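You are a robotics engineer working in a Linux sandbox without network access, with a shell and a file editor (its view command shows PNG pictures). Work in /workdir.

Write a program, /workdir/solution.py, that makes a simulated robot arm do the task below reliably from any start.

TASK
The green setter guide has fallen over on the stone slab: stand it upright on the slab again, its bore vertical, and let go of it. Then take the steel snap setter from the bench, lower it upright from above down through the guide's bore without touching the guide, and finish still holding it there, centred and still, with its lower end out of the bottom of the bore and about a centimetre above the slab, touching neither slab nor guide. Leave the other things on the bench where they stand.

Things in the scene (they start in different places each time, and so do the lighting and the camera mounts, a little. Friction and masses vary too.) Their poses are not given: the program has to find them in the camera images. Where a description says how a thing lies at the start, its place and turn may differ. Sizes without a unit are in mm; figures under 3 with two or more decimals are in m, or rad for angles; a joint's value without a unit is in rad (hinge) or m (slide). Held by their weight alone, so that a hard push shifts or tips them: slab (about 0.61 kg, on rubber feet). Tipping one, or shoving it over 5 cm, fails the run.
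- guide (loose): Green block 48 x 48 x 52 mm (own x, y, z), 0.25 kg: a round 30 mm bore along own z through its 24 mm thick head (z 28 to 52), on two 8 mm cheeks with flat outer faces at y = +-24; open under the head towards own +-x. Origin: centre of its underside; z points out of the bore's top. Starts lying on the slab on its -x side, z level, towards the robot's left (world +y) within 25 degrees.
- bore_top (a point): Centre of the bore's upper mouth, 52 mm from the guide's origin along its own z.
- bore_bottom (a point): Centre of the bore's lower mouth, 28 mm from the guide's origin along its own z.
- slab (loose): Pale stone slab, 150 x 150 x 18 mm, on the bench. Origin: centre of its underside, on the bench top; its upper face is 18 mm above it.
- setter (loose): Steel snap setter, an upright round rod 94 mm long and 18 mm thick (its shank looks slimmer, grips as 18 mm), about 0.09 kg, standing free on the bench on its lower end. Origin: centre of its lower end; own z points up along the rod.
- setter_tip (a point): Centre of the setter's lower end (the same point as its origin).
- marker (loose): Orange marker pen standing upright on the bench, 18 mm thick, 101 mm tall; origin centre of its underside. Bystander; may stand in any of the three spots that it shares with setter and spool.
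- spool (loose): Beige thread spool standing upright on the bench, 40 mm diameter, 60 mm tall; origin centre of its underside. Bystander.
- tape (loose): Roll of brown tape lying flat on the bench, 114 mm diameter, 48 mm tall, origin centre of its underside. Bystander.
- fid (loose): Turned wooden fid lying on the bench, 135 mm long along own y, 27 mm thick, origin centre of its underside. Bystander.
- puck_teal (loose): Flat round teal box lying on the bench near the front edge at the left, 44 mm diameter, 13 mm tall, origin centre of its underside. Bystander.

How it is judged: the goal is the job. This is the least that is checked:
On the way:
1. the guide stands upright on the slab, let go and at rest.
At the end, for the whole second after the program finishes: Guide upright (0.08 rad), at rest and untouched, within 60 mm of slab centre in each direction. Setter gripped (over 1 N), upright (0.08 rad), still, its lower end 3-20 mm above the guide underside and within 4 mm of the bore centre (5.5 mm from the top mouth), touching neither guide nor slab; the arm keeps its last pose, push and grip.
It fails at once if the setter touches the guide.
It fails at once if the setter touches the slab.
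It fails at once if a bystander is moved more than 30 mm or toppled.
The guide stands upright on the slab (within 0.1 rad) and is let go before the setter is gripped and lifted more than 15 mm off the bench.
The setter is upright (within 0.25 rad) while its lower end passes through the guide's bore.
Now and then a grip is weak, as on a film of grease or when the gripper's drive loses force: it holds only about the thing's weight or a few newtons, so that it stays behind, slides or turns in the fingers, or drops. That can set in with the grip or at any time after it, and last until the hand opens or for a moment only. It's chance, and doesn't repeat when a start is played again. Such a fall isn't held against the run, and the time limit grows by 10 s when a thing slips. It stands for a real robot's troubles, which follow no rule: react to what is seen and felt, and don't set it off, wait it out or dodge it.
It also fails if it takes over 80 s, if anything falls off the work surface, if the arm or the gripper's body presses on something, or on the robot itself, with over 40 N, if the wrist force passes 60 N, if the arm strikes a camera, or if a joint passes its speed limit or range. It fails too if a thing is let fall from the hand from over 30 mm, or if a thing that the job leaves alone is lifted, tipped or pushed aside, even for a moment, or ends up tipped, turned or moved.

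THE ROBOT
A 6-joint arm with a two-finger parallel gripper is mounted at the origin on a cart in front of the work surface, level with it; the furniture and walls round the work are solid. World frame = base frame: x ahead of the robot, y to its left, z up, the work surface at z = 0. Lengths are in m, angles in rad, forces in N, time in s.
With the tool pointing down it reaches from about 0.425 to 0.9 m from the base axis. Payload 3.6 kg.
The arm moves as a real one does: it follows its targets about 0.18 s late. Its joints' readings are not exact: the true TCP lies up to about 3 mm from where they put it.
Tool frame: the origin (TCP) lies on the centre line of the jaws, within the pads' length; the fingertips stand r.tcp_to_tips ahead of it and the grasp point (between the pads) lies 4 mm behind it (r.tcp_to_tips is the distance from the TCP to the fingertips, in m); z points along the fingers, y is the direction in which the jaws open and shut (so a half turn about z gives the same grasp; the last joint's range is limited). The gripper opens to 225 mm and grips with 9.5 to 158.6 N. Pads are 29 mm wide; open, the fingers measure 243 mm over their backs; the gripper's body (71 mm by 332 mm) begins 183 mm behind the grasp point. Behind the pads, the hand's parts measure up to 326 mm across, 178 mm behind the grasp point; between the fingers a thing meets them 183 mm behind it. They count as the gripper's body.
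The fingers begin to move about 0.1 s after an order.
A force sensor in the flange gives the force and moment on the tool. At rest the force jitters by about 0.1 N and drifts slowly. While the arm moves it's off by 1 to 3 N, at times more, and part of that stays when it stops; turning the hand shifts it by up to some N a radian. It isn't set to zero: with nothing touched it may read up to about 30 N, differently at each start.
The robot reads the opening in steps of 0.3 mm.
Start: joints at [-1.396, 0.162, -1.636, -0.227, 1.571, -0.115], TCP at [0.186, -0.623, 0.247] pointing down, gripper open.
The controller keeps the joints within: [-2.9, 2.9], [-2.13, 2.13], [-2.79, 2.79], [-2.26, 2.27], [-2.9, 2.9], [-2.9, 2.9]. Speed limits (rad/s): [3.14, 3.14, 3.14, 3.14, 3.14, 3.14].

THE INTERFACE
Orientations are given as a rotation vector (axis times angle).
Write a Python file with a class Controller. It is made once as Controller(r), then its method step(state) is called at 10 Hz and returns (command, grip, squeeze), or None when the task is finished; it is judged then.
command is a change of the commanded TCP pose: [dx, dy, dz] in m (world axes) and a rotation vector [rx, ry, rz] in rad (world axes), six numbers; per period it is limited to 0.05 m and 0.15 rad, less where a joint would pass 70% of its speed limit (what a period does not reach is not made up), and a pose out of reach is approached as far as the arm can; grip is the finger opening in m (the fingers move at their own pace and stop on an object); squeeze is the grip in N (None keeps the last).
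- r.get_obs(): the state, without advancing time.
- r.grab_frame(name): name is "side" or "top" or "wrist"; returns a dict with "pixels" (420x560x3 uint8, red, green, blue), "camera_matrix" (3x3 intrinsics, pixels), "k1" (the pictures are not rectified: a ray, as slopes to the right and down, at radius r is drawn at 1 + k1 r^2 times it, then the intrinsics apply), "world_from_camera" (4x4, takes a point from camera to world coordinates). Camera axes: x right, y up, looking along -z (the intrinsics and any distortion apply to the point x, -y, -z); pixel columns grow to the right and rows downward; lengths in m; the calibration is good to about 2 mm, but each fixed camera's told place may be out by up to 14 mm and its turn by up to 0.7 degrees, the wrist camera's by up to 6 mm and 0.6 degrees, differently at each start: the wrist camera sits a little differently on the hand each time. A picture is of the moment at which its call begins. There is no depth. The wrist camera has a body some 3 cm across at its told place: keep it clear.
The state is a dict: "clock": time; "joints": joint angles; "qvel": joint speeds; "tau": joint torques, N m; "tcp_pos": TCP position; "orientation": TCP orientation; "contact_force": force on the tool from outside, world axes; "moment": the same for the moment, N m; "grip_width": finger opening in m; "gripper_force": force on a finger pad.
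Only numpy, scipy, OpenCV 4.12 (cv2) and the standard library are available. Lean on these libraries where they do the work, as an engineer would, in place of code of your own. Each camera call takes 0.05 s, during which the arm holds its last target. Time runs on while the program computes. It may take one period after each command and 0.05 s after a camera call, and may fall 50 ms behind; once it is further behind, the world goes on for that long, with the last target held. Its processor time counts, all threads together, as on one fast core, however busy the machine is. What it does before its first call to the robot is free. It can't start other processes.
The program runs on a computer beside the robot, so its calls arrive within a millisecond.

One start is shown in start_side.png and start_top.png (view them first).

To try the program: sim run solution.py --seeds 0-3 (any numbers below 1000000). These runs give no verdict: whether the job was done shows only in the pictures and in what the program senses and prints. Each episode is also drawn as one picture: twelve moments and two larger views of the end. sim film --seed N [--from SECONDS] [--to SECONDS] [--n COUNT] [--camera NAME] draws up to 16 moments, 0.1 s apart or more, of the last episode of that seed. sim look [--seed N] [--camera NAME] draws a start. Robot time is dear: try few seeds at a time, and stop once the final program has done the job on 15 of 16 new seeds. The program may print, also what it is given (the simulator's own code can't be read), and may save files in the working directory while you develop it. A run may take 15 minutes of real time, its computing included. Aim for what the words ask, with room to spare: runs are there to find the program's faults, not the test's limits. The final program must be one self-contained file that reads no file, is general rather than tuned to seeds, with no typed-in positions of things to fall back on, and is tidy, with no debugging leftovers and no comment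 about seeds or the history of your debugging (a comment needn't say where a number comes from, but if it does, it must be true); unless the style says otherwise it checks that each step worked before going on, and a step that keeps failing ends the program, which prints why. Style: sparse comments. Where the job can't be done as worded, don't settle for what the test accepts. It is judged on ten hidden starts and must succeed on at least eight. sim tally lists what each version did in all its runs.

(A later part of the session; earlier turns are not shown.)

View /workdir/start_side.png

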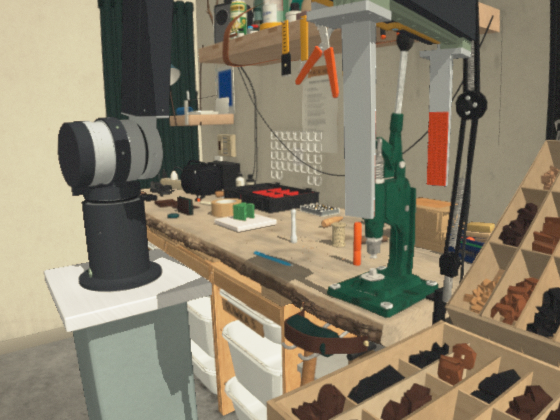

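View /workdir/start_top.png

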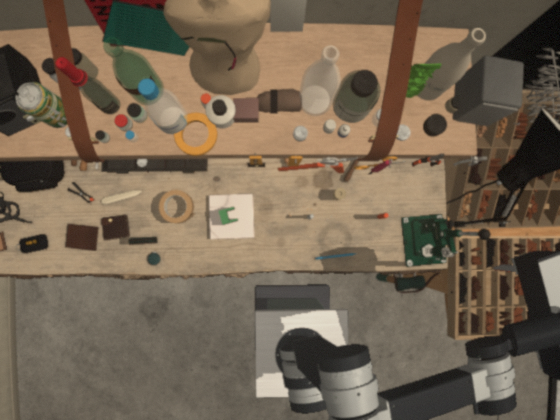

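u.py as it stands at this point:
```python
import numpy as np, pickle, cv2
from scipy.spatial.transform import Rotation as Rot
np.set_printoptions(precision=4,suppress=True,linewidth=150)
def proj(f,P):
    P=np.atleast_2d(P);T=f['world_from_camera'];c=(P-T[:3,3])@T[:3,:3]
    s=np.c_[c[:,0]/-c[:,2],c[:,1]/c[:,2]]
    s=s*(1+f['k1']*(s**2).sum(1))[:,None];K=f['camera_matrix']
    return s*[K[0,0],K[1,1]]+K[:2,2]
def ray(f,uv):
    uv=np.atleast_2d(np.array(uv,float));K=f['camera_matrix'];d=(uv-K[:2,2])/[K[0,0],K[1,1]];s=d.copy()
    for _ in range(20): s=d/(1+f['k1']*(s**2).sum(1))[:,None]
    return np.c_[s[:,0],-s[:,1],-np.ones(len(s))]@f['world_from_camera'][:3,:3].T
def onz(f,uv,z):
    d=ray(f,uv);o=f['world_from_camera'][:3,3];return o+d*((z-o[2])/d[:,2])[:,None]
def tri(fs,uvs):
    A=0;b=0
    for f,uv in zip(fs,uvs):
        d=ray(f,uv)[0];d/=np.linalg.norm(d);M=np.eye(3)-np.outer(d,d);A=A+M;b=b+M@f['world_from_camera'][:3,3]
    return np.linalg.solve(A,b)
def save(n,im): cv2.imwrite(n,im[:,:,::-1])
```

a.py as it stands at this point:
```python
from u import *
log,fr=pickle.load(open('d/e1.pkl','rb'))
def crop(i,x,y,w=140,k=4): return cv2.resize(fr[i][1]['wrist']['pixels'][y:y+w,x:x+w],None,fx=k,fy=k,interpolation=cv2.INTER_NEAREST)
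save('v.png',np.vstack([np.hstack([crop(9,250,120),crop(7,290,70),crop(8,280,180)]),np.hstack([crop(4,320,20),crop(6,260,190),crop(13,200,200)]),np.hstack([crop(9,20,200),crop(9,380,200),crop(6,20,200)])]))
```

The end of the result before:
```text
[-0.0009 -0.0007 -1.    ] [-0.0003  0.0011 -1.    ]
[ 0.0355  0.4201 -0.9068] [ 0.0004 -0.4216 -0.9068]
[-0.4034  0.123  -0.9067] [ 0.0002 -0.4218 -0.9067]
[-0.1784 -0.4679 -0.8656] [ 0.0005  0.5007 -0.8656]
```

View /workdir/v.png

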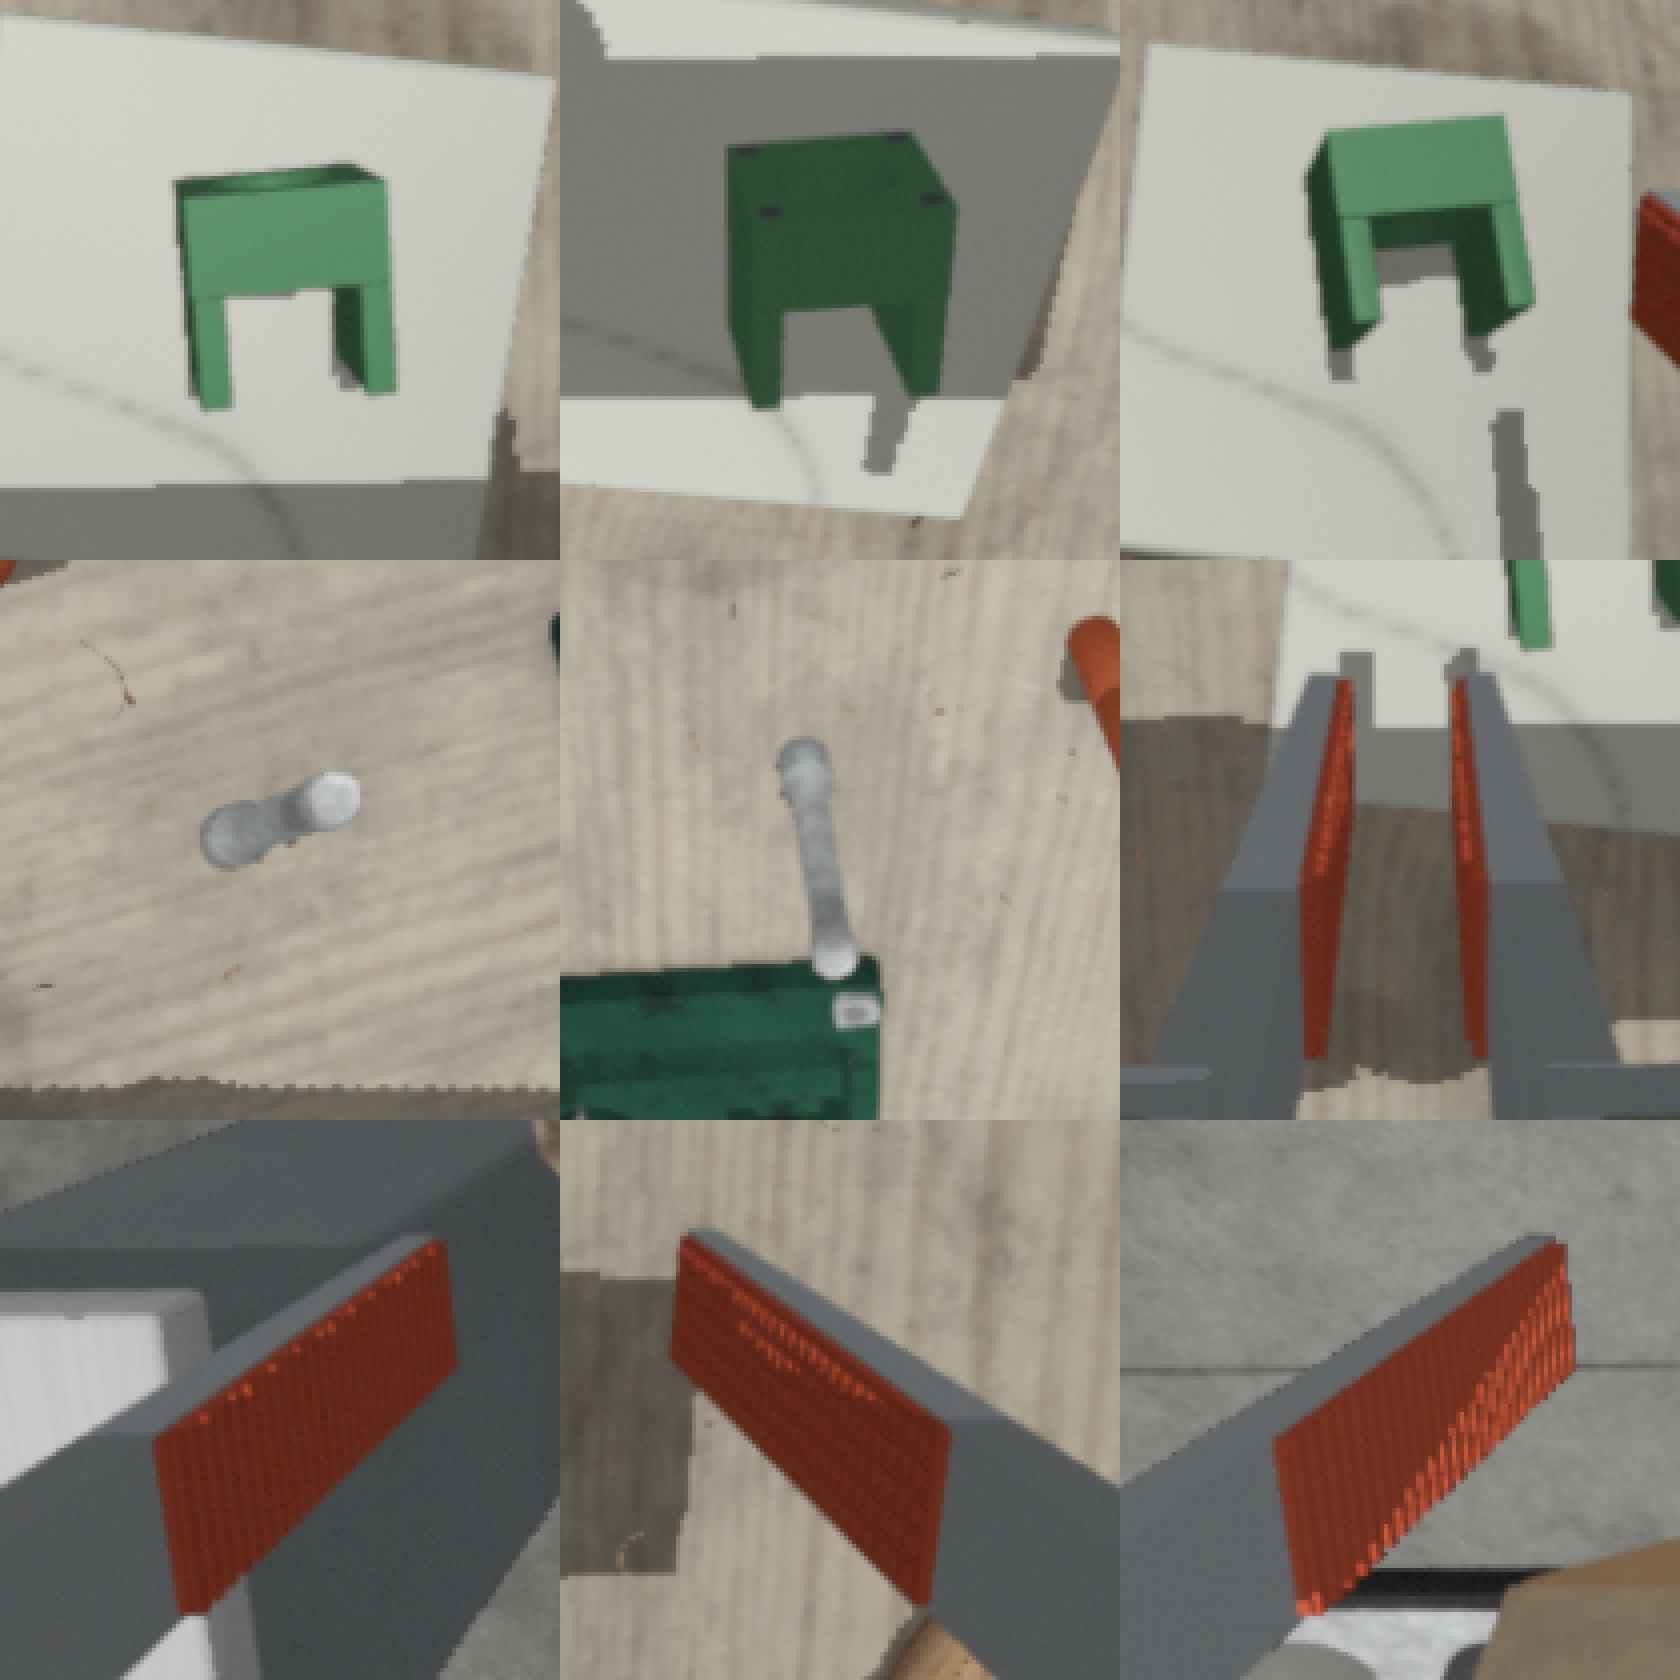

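```bash
cd /workdir; cat > kin.py <<'E'
from u import *
from scipy.optimize import least_squares
def fk(q,P):
    h,a1,a2,a3,off,lt,x0=P
    R1=Rot.from_euler('z',q[0]).as_matrix()
    ry=lambda a:Rot.from_euler('y',a).as_matrix()
    S=np.array([x0,0,h]);E=S+ry(q[1])@[0,0,a1];W=E+ry(q[1]-q[2])@[0,0,a2];R4=ry(q[1]-q[2]+q[3]);V=W+R4@[0,0,a3]+[0,off,0]
    R5=R4@Rot.from_euler('z',q[4]-np.pi/2).as_matrix()
    Rt=R5@np.array([[0,0,1],[0,-1,0],[1,0,0]])@Rot.from_euler('z',q[5]).as_matrix()
    return [R1@x for x in (S,E,W,V,V+lt*Rt[:,2])],R1@Rt
if __name__=='__main__':
    log,fr=pickle.load(open('d/e1.pkl','rb'))
    S=[s for s,_,_ in log]
    r=least_squares(lambda P:np.concatenate([fk(s['joints'],P)[0][-1]-s['tcp_pos'] for s in S]),[.3,.5,.4,.2,.07,.4,0])
    print(r.x,abs(r.fun).max(),max((Rot.from_matrix(fk(s['joints'],r.x)[1])*Rot.from_rotvec(s['orientation']).inv()).magnitude() for s in S))
    for s,p,_ in log[:40]: print(round(s['clock'],2),p,s['tcp_pos'],s['contact_force'])
    for s,p,_ in log[225:250]: print(round(s['clock'],2),s['grip_width'],s['gripper_force'])
E
python3 kin.py
```

```text
[ 0.2799  0.4294  0.3445  0.2409  0.0748  0.3798 -0.    ] 3.885780586188048e-16 1.3405972932492925e-15
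0.0 [ 0.1857 -0.6226  0.2461] [ 0.1857 -0.6226  0.2461] [  6.8455  13.2329 -22.17  ]
0.1 [ 0.1857 -0.6226  0.2461] [ 0.1857 -0.6226  0.246 ] [  6.8587  13.0764 -21.9468]
0.2 [ 0.1857 -0.6226  0.2461] [ 0.1857 -0.6226  0.246 ] [  6.6408  13.1457 -22.0528]
0.3 [ 0.1857 -0.6226  0.2461] [ 0.1857 -0.6226  0.246 ] [  6.7684  13.1515 -21.8992]
0.4 [ 0.1857 -0.6226  0.2461] [ 0.1857 -0.6227  0.2461] [  6.8819  13.2619 -21.7887]
0.5 [ 0.1857 -0.6226  0.2461] [ 0.1857 -0.6226  0.2461] [  6.8432  13.1003 -21.9277]
0.6 [ 0.1857 -0.6226  0.2461] [ 0.1857 -0.6226  0.246 ] [  6.834   12.9904 -21.9278]
0.85 [ 0.185  -0.6203  0.2467] [ 0.1857 -0.6226  0.246 ] [  6.8382  13.0785 -21.9195]
0.95 [ 0.1831 -0.6136  0.2484] [ 0.1856 -0.6223  0.2464] [  7.0161  11.102  -22.5798]
1.05 [ 0.1802 -0.6031  0.251 ] [ 0.1849 -0.6183  0.2481] [  6.9933  11.8511 -22.4286]
1.15 [ 0.1763 -0.5896  0.2545] [ 0.1832 -0.6104  0.2507] [  7.9462  11.8211 -22.1059]
1.25 [ 0.1718 -0.5736  0.2586] [ 0.1797 -0.5984  0.2536] [  6.6546  12.2947 -22.4539]
1.35 [ 0.1667 -0.5557  0.2631] [ 0.1756 -0.5843  0.2575] [  6.5231  13.1076 -23.7979]
1.45 [ 0.1613 -0.5366  0.268 ] [ 0.1709 -0.5681  0.262 ] [  6.9353  11.1434 -22.3075]
1.55 [ 0.1557 -0.5169  0.273 ] [ 0.1657 -0.5501  0.2668] [  6.7457  13.4631 -21.9465]
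1.65 [ 0.1501 -0.4972  0.2781] [ 0.1603 -0.5311  0.2717] [  7.2995  13.7881 -20.9669]
1.75 [ 0.1447 -0.4781  0.2829] [ 0.1547 -0.5118  0.2768] [  6.8308  13.9938 -22.5859]
1.85 [ 0.1396 -0.4603  0.2875] [ 0.1493 -0.4925  0.2817] [  7.6222  12.9193 -22.6234]
1.95 [ 0.1351 -0.4442  0.2916] [ 0.144  -0.4741  0.2864] [  8.313   13.4574 -22.5845]
2.05 [ 0.1313 -0.4307  0.295 ] [ 0.1392 -0.4571  0.2907] [  8.1309  13.7714 -21.7536]
2.15 [ 0.1283 -0.4203  0.2977] [ 0.1349 -0.4422  0.2945] [  5.9542  14.5334 -22.514 ]
2.25 [ 0.1264 -0.4136  0.2994] [ 0.1315 -0.4299  0.2975] [  6.9981  13.9221 -20.9458]
2.35 [ 0.1257 -0.4112  0.3   ] [ 0.1287 -0.4206  0.2993] [  6.6658  14.1781 -22.2447]
2.45 [ 0.1257 -0.4112  0.3   ] [ 0.1271 -0.4152  0.3002] [  6.411   14.5158 -22.0912]
2.55 [ 0.1257 -0.4112  0.3   ] [ 0.1263 -0.4129  0.3005] [  6.6959  13.2389 -22.163 ]
2.65 [ 0.1257 -0.4112  0.3   ] [ 0.126  -0.412   0.3005] [  7.2074  13.0728 -22.1576]
2.75 [ 0.1257 -0.4112  0.3   ] [ 0.1258 -0.4117  0.3004] [  6.8003  13.0441 -22.2562]
2.85 [ 0.1257 -0.4112  0.3   ] [ 0.1258 -0.4116  0.3004] [  6.8272  12.7136 -22.1693]
2.95 [ 0.1257 -0.4112  0.3   ] [ 0.1258 -0.4115  0.3004] [  6.962   12.8799 -22.1976]
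3.2 [ 0.128  -0.4096  0.3   ] [ 0.1258 -0.4115  0.3005] [  6.918   12.611  -22.2358]
3.3 [ 0.1345 -0.405   0.3   ] [ 0.1261 -0.4108  0.3006] [  5.3678  11.9914 -22.1782]
3.4 [ 0.1444 -0.3981  0.3   ] [ 0.1302 -0.4078  0.3004] [  4.5496  11.7551 -21.6049]
3.5 [ 0.1568 -0.3893  0.3   ] [ 0.1382 -0.4024  0.3004] [  5.8316  12.9527 -22.9044]
3.6 [ 0.1712 -0.3792  0.3   ] [ 0.1492 -0.3949  0.3005] [  4.4863  12.8597 -23.448 ]
3.7 [ 0.1867 -0.3682  0.3   ] [ 0.1623 -0.3859  0.3005] [  5.0764  12.073  -21.5355]
3.8 [ 0.2026 -0.3571  0.3   ] [ 0.1768 -0.3758  0.3005] [  5.642   12.3562 -21.2265]
3.9 [ 0.2181 -0.3461  0.3   ] [ 0.1922 -0.3651  0.3006] [  5.1987  12.4394 -23.4398]
4.0 [ 0.2324 -0.336   0.3   ] [ 0.2076 -0.3543  0.3006] [  3.4637  14.1171 -22.3426]
4.1 [ 0.2449 -0.3272  0.3   ] [ 0.2223 -0.3439  0.3006] [  5.1157  12.5547 -21.9867]
4.2 [ 0.2548 -0.3203  0.3   ] [ 0.2356 -0.3344  0.3005] [  5.4724  12.5234 -20.9818]
24.0 0.15013400000000002 0.0
24.1 0.15013400000000002 0.0
24.2 0.15013400000000002 0.0
24.45 0.15013400000000002 0.0
24.55 0.141547 0.0
24.65 0.128805 0.0
24.75 0.115232 0.0
24.85 0.10304400000000001 0.0
24.95 0.100274 0.0
25.05 0.099997 0.0
25.15 0.099997 0.0
25.25 0.099997 0.0
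25.35 0.099997 0.0
25.45 0.099997 0.0
25.55 0.099997 0.0
25.8 0.099997 0.0
25.9 0.091687 0.0
26.0 0.078668 0.0
26.1 0.065372 0.0
26.2 0.060663 0.0
26.3 0.060109 0.0
26.4 0.060109 0.0
26.5 0.060109 0.0
26.6 0.060109 0.0
26.7 0.060109 0.0
```

```bash
cd /workdir; cat > a.py <<'E'
from u import *
from kin import fk
P=[0.2799,0.4294,0.3445,0.2409,0.0748,0.3798,0]
log,fr=pickle.load(open('d/e1.pkl','rb'))
k=3
st,f=fr[9]
def up(f): return cv2.resize(f['pixels'],None,fx=k,fy=k,interpolation=cv2.INTER_CUBIC)
def line(im,f,a,b,c):
    uv=proj(f,np.linspace(a,b,20));cv2.polylines(im,[((uv+.5)*k-.5).round().astype(np.int32)],False,c,1)
def hand(im,f,st):
    pts,R=fk(st['joints'],P)
    for a,b in zip(pts,pts[1:]): line(im,f,a,b,(255,0,255))
    import itertools
    C=np.array(list(itertools.product((-.0355,.0355),(-.166,.166),(-.187,-.30))))
    for a in C:
        for b in C:
            if (a!=b).sum()==1: line(im,f,pts[-1]+R@a,pts[-1]+R@b,(0,255,255))
im=up(f['side']);hand(im,f['side'],st)
for z in (.3,.35,.4,.45,.5,.55,.6): line(im,f['side'],[.58,-.5,z],[.58,.5,z],(255,255,0) if z!=.4 else (255,0,0))
for y in np.arange(-5,6)*.1: line(im,f['side'],[.58,y,.3],[.58,y,.6],(255,255,0) if y else (255,0,0))
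save('v.png',im)
im=up(f['top']);hand(im,f['top'],st)
for x in (.55,.6): line(im,f['top'],[x,-.5,.5],[x,.5,.5],(255,255,0))
for y in np.arange(-5,6)*.1: line(im,f['top'],[.55,y,.5],[.6,y,.5],(255,255,0) if y else (255,0,0))
save('v2.png',im)
E
python3 a.py
```

View /workdir/v.png

View /workdir/v2.png

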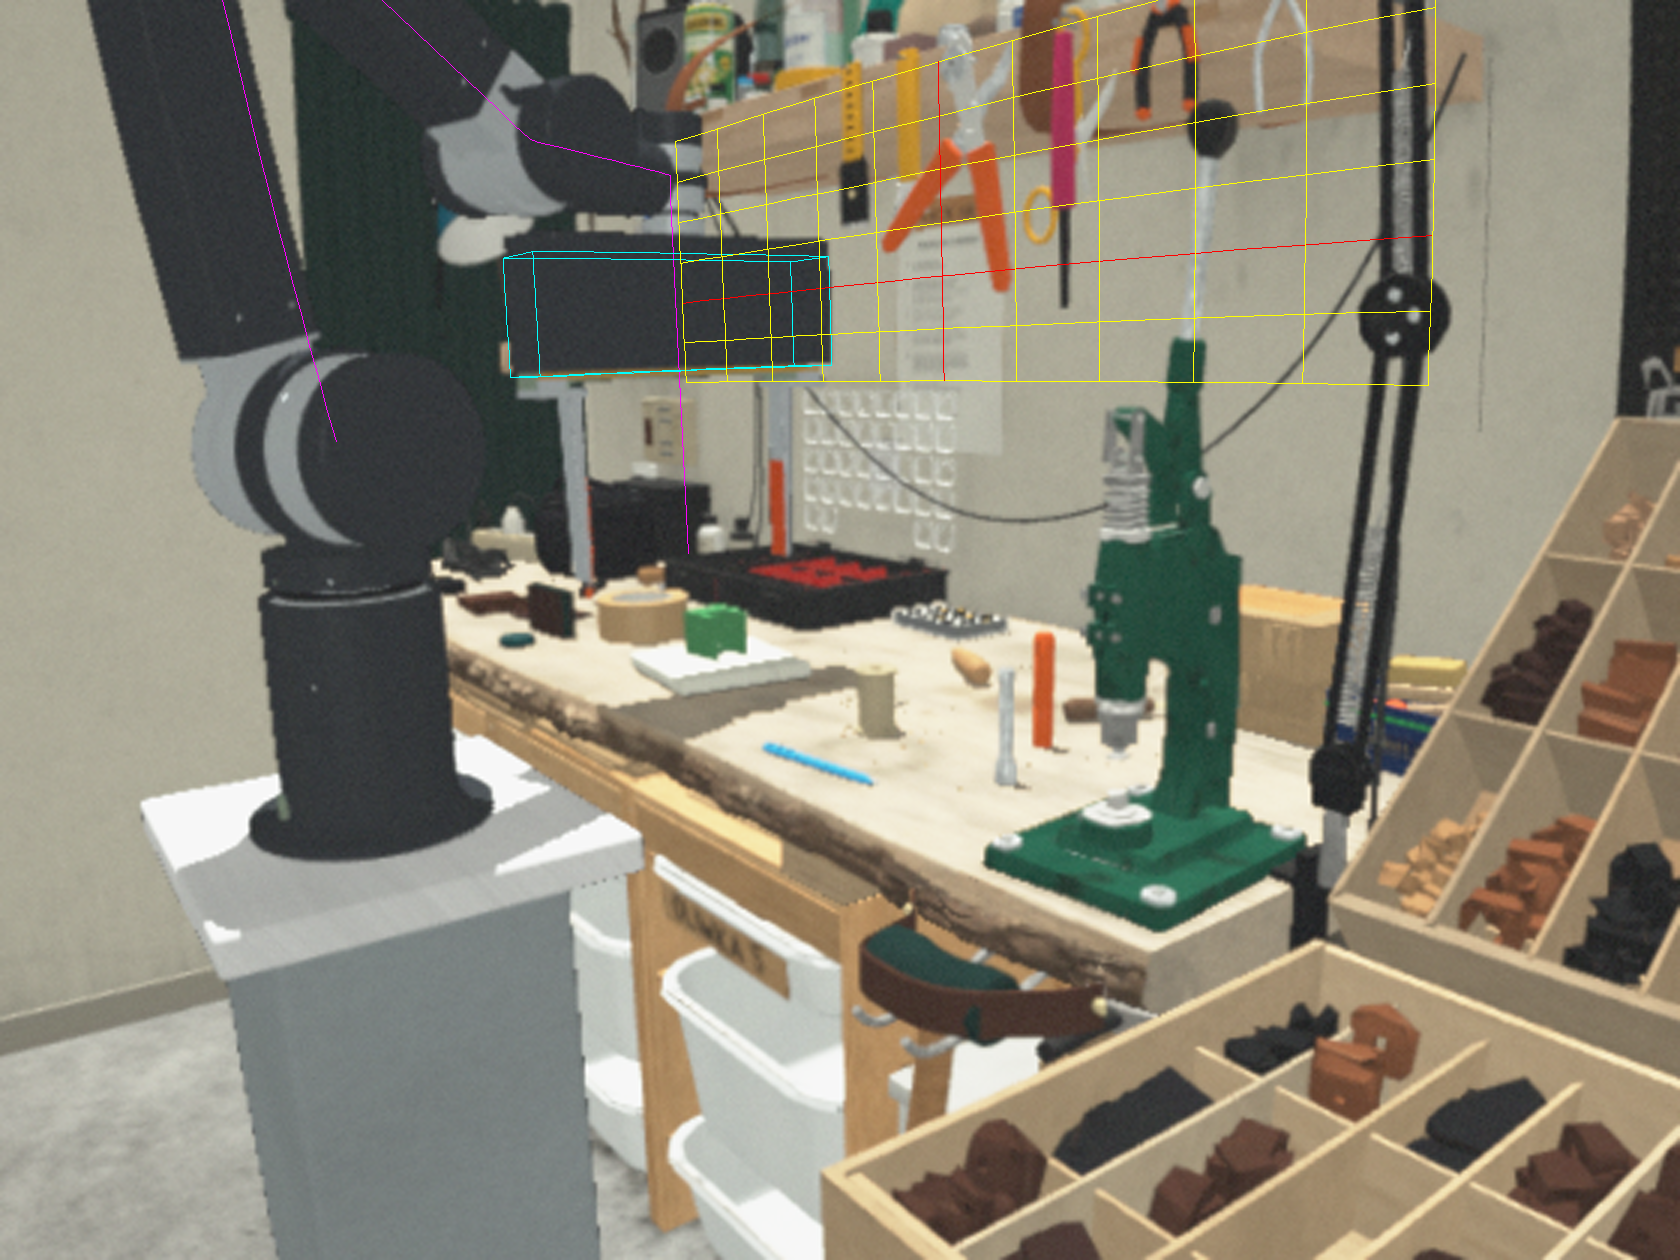

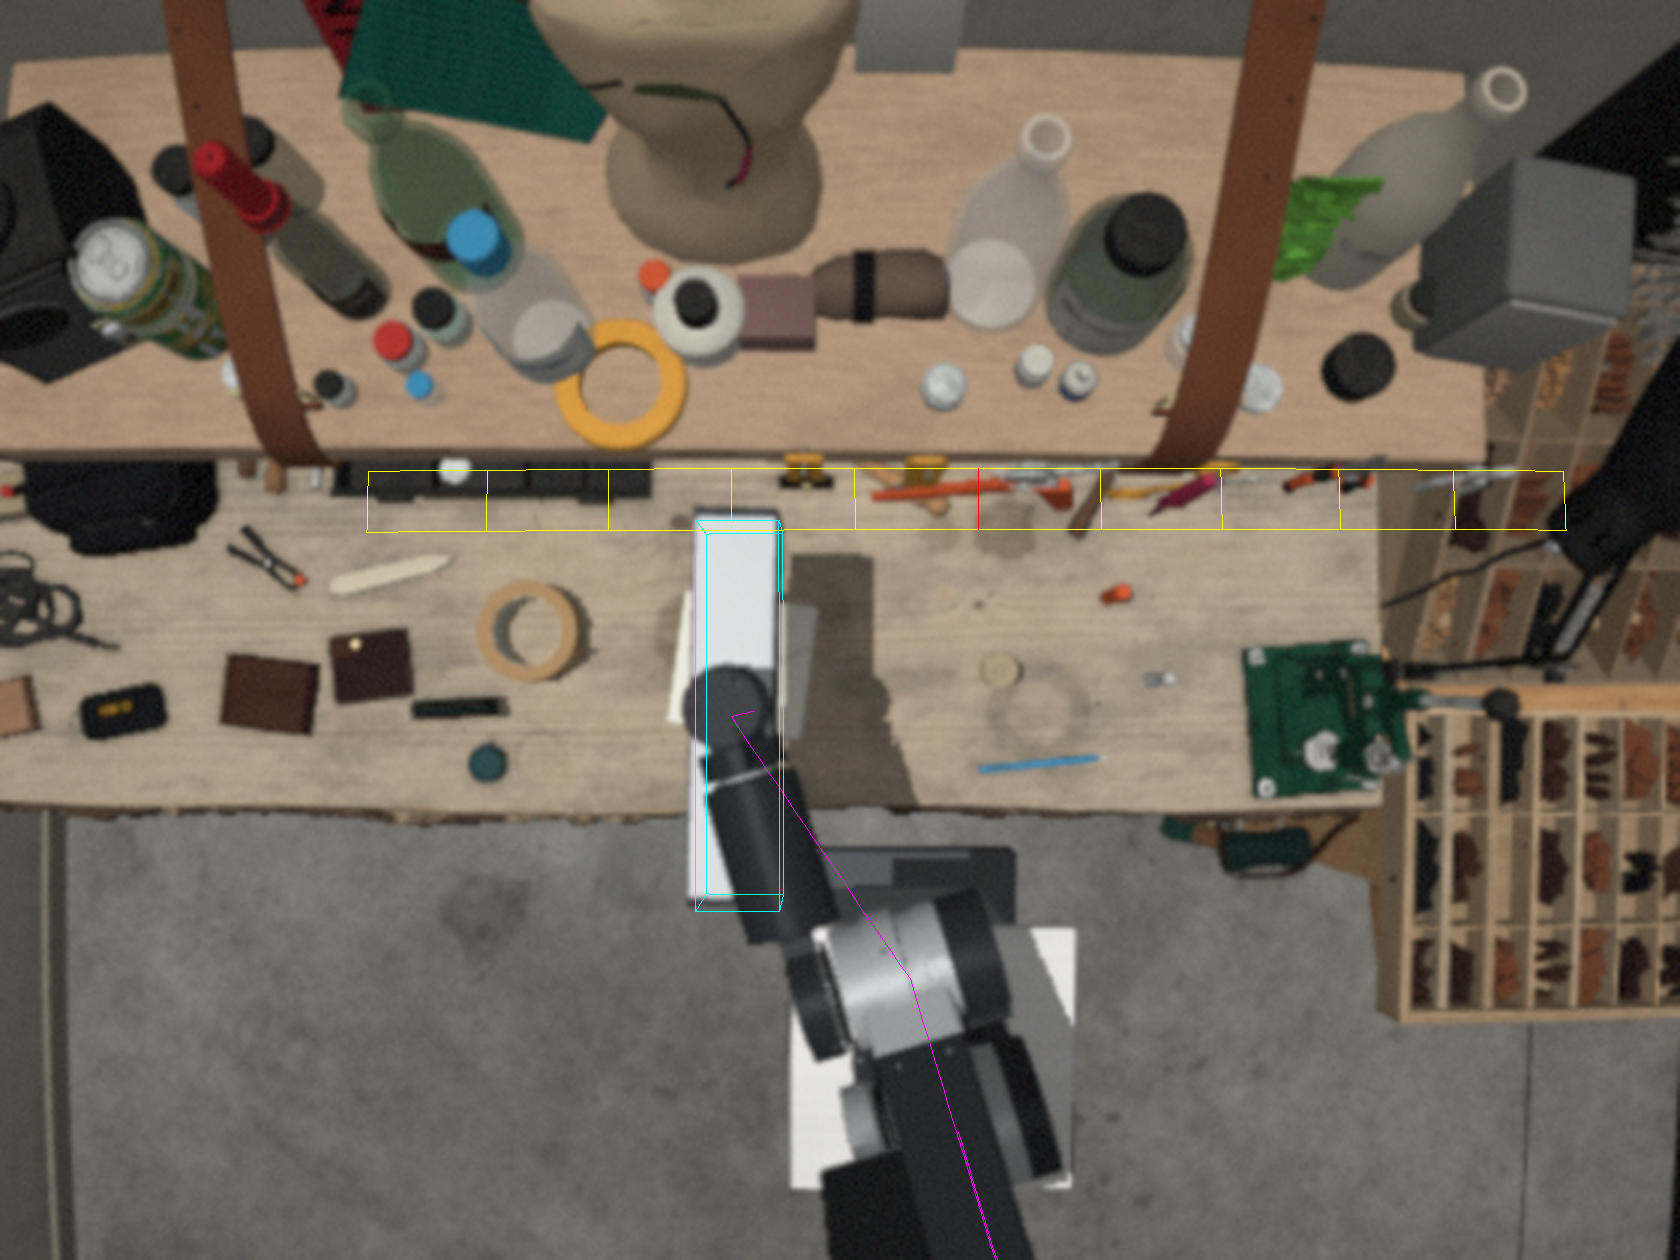

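```bash
cd /workdir; for s in $(seq 10 33); do f=$(sim look --seed $s --camera top | awk '{print $2}'); cp $f d/top_$s.png; done; cat > a.py <<'E'
from u import *
o,fr=pickle.load(open(f'd/probe_2.pkl','rb'));t=fr['top']
ref=cv2.cvtColor(t['pixels'],cv2.COLOR_RGB2GRAY);sift=cv2.SIFT_create()
m=np.zeros_like(ref);m[165:275,:470]=255
k0,d0=sift.detectAndCompute(ref,m)
xs=np.arange(.66,.28,-.002);ys=np.arange(.42,-.42,-.002)
X,Y=np.meshgrid(xs,ys,indexing='ij');uv=proj(t,np.c_[X.ravel(),Y.ravel(),0*X.ravel()])
ims=[]
for s in range(10,34):
    im=cv2.imread(f'd/top_{s}.png')[:,:,::-1].copy();g=cv2.cvtColor(im,cv2.COLOR_RGB2GRAY)
    k,d=sift.detectAndCompute(g,None);M=[a for a,b in cv2.BFMatcher().knnMatch(d0,d,2) if a.distance<.75*b.distance]
    A,_=cv2.estimateAffinePartial2D(np.float32([k0[a.queryIdx].pt for a in M]),np.float32([k[a.trainIdx].pt for a in M]))
    w=(uv@A[:,:2].T+A[:,2]).astype(np.float32).reshape(*X.shape,2)
    r=cv2.remap(im,w,None,cv2.INTER_CUBIC)
    r[30::50,::4]=0;r[::4,10::50]=0
    ims.append(r)
save('v.png',np.vstack([np.hstack(ims[i:i+4]) for i in range(0,24,4)]))
E
python3 a.py
```

View /workdir/v.png

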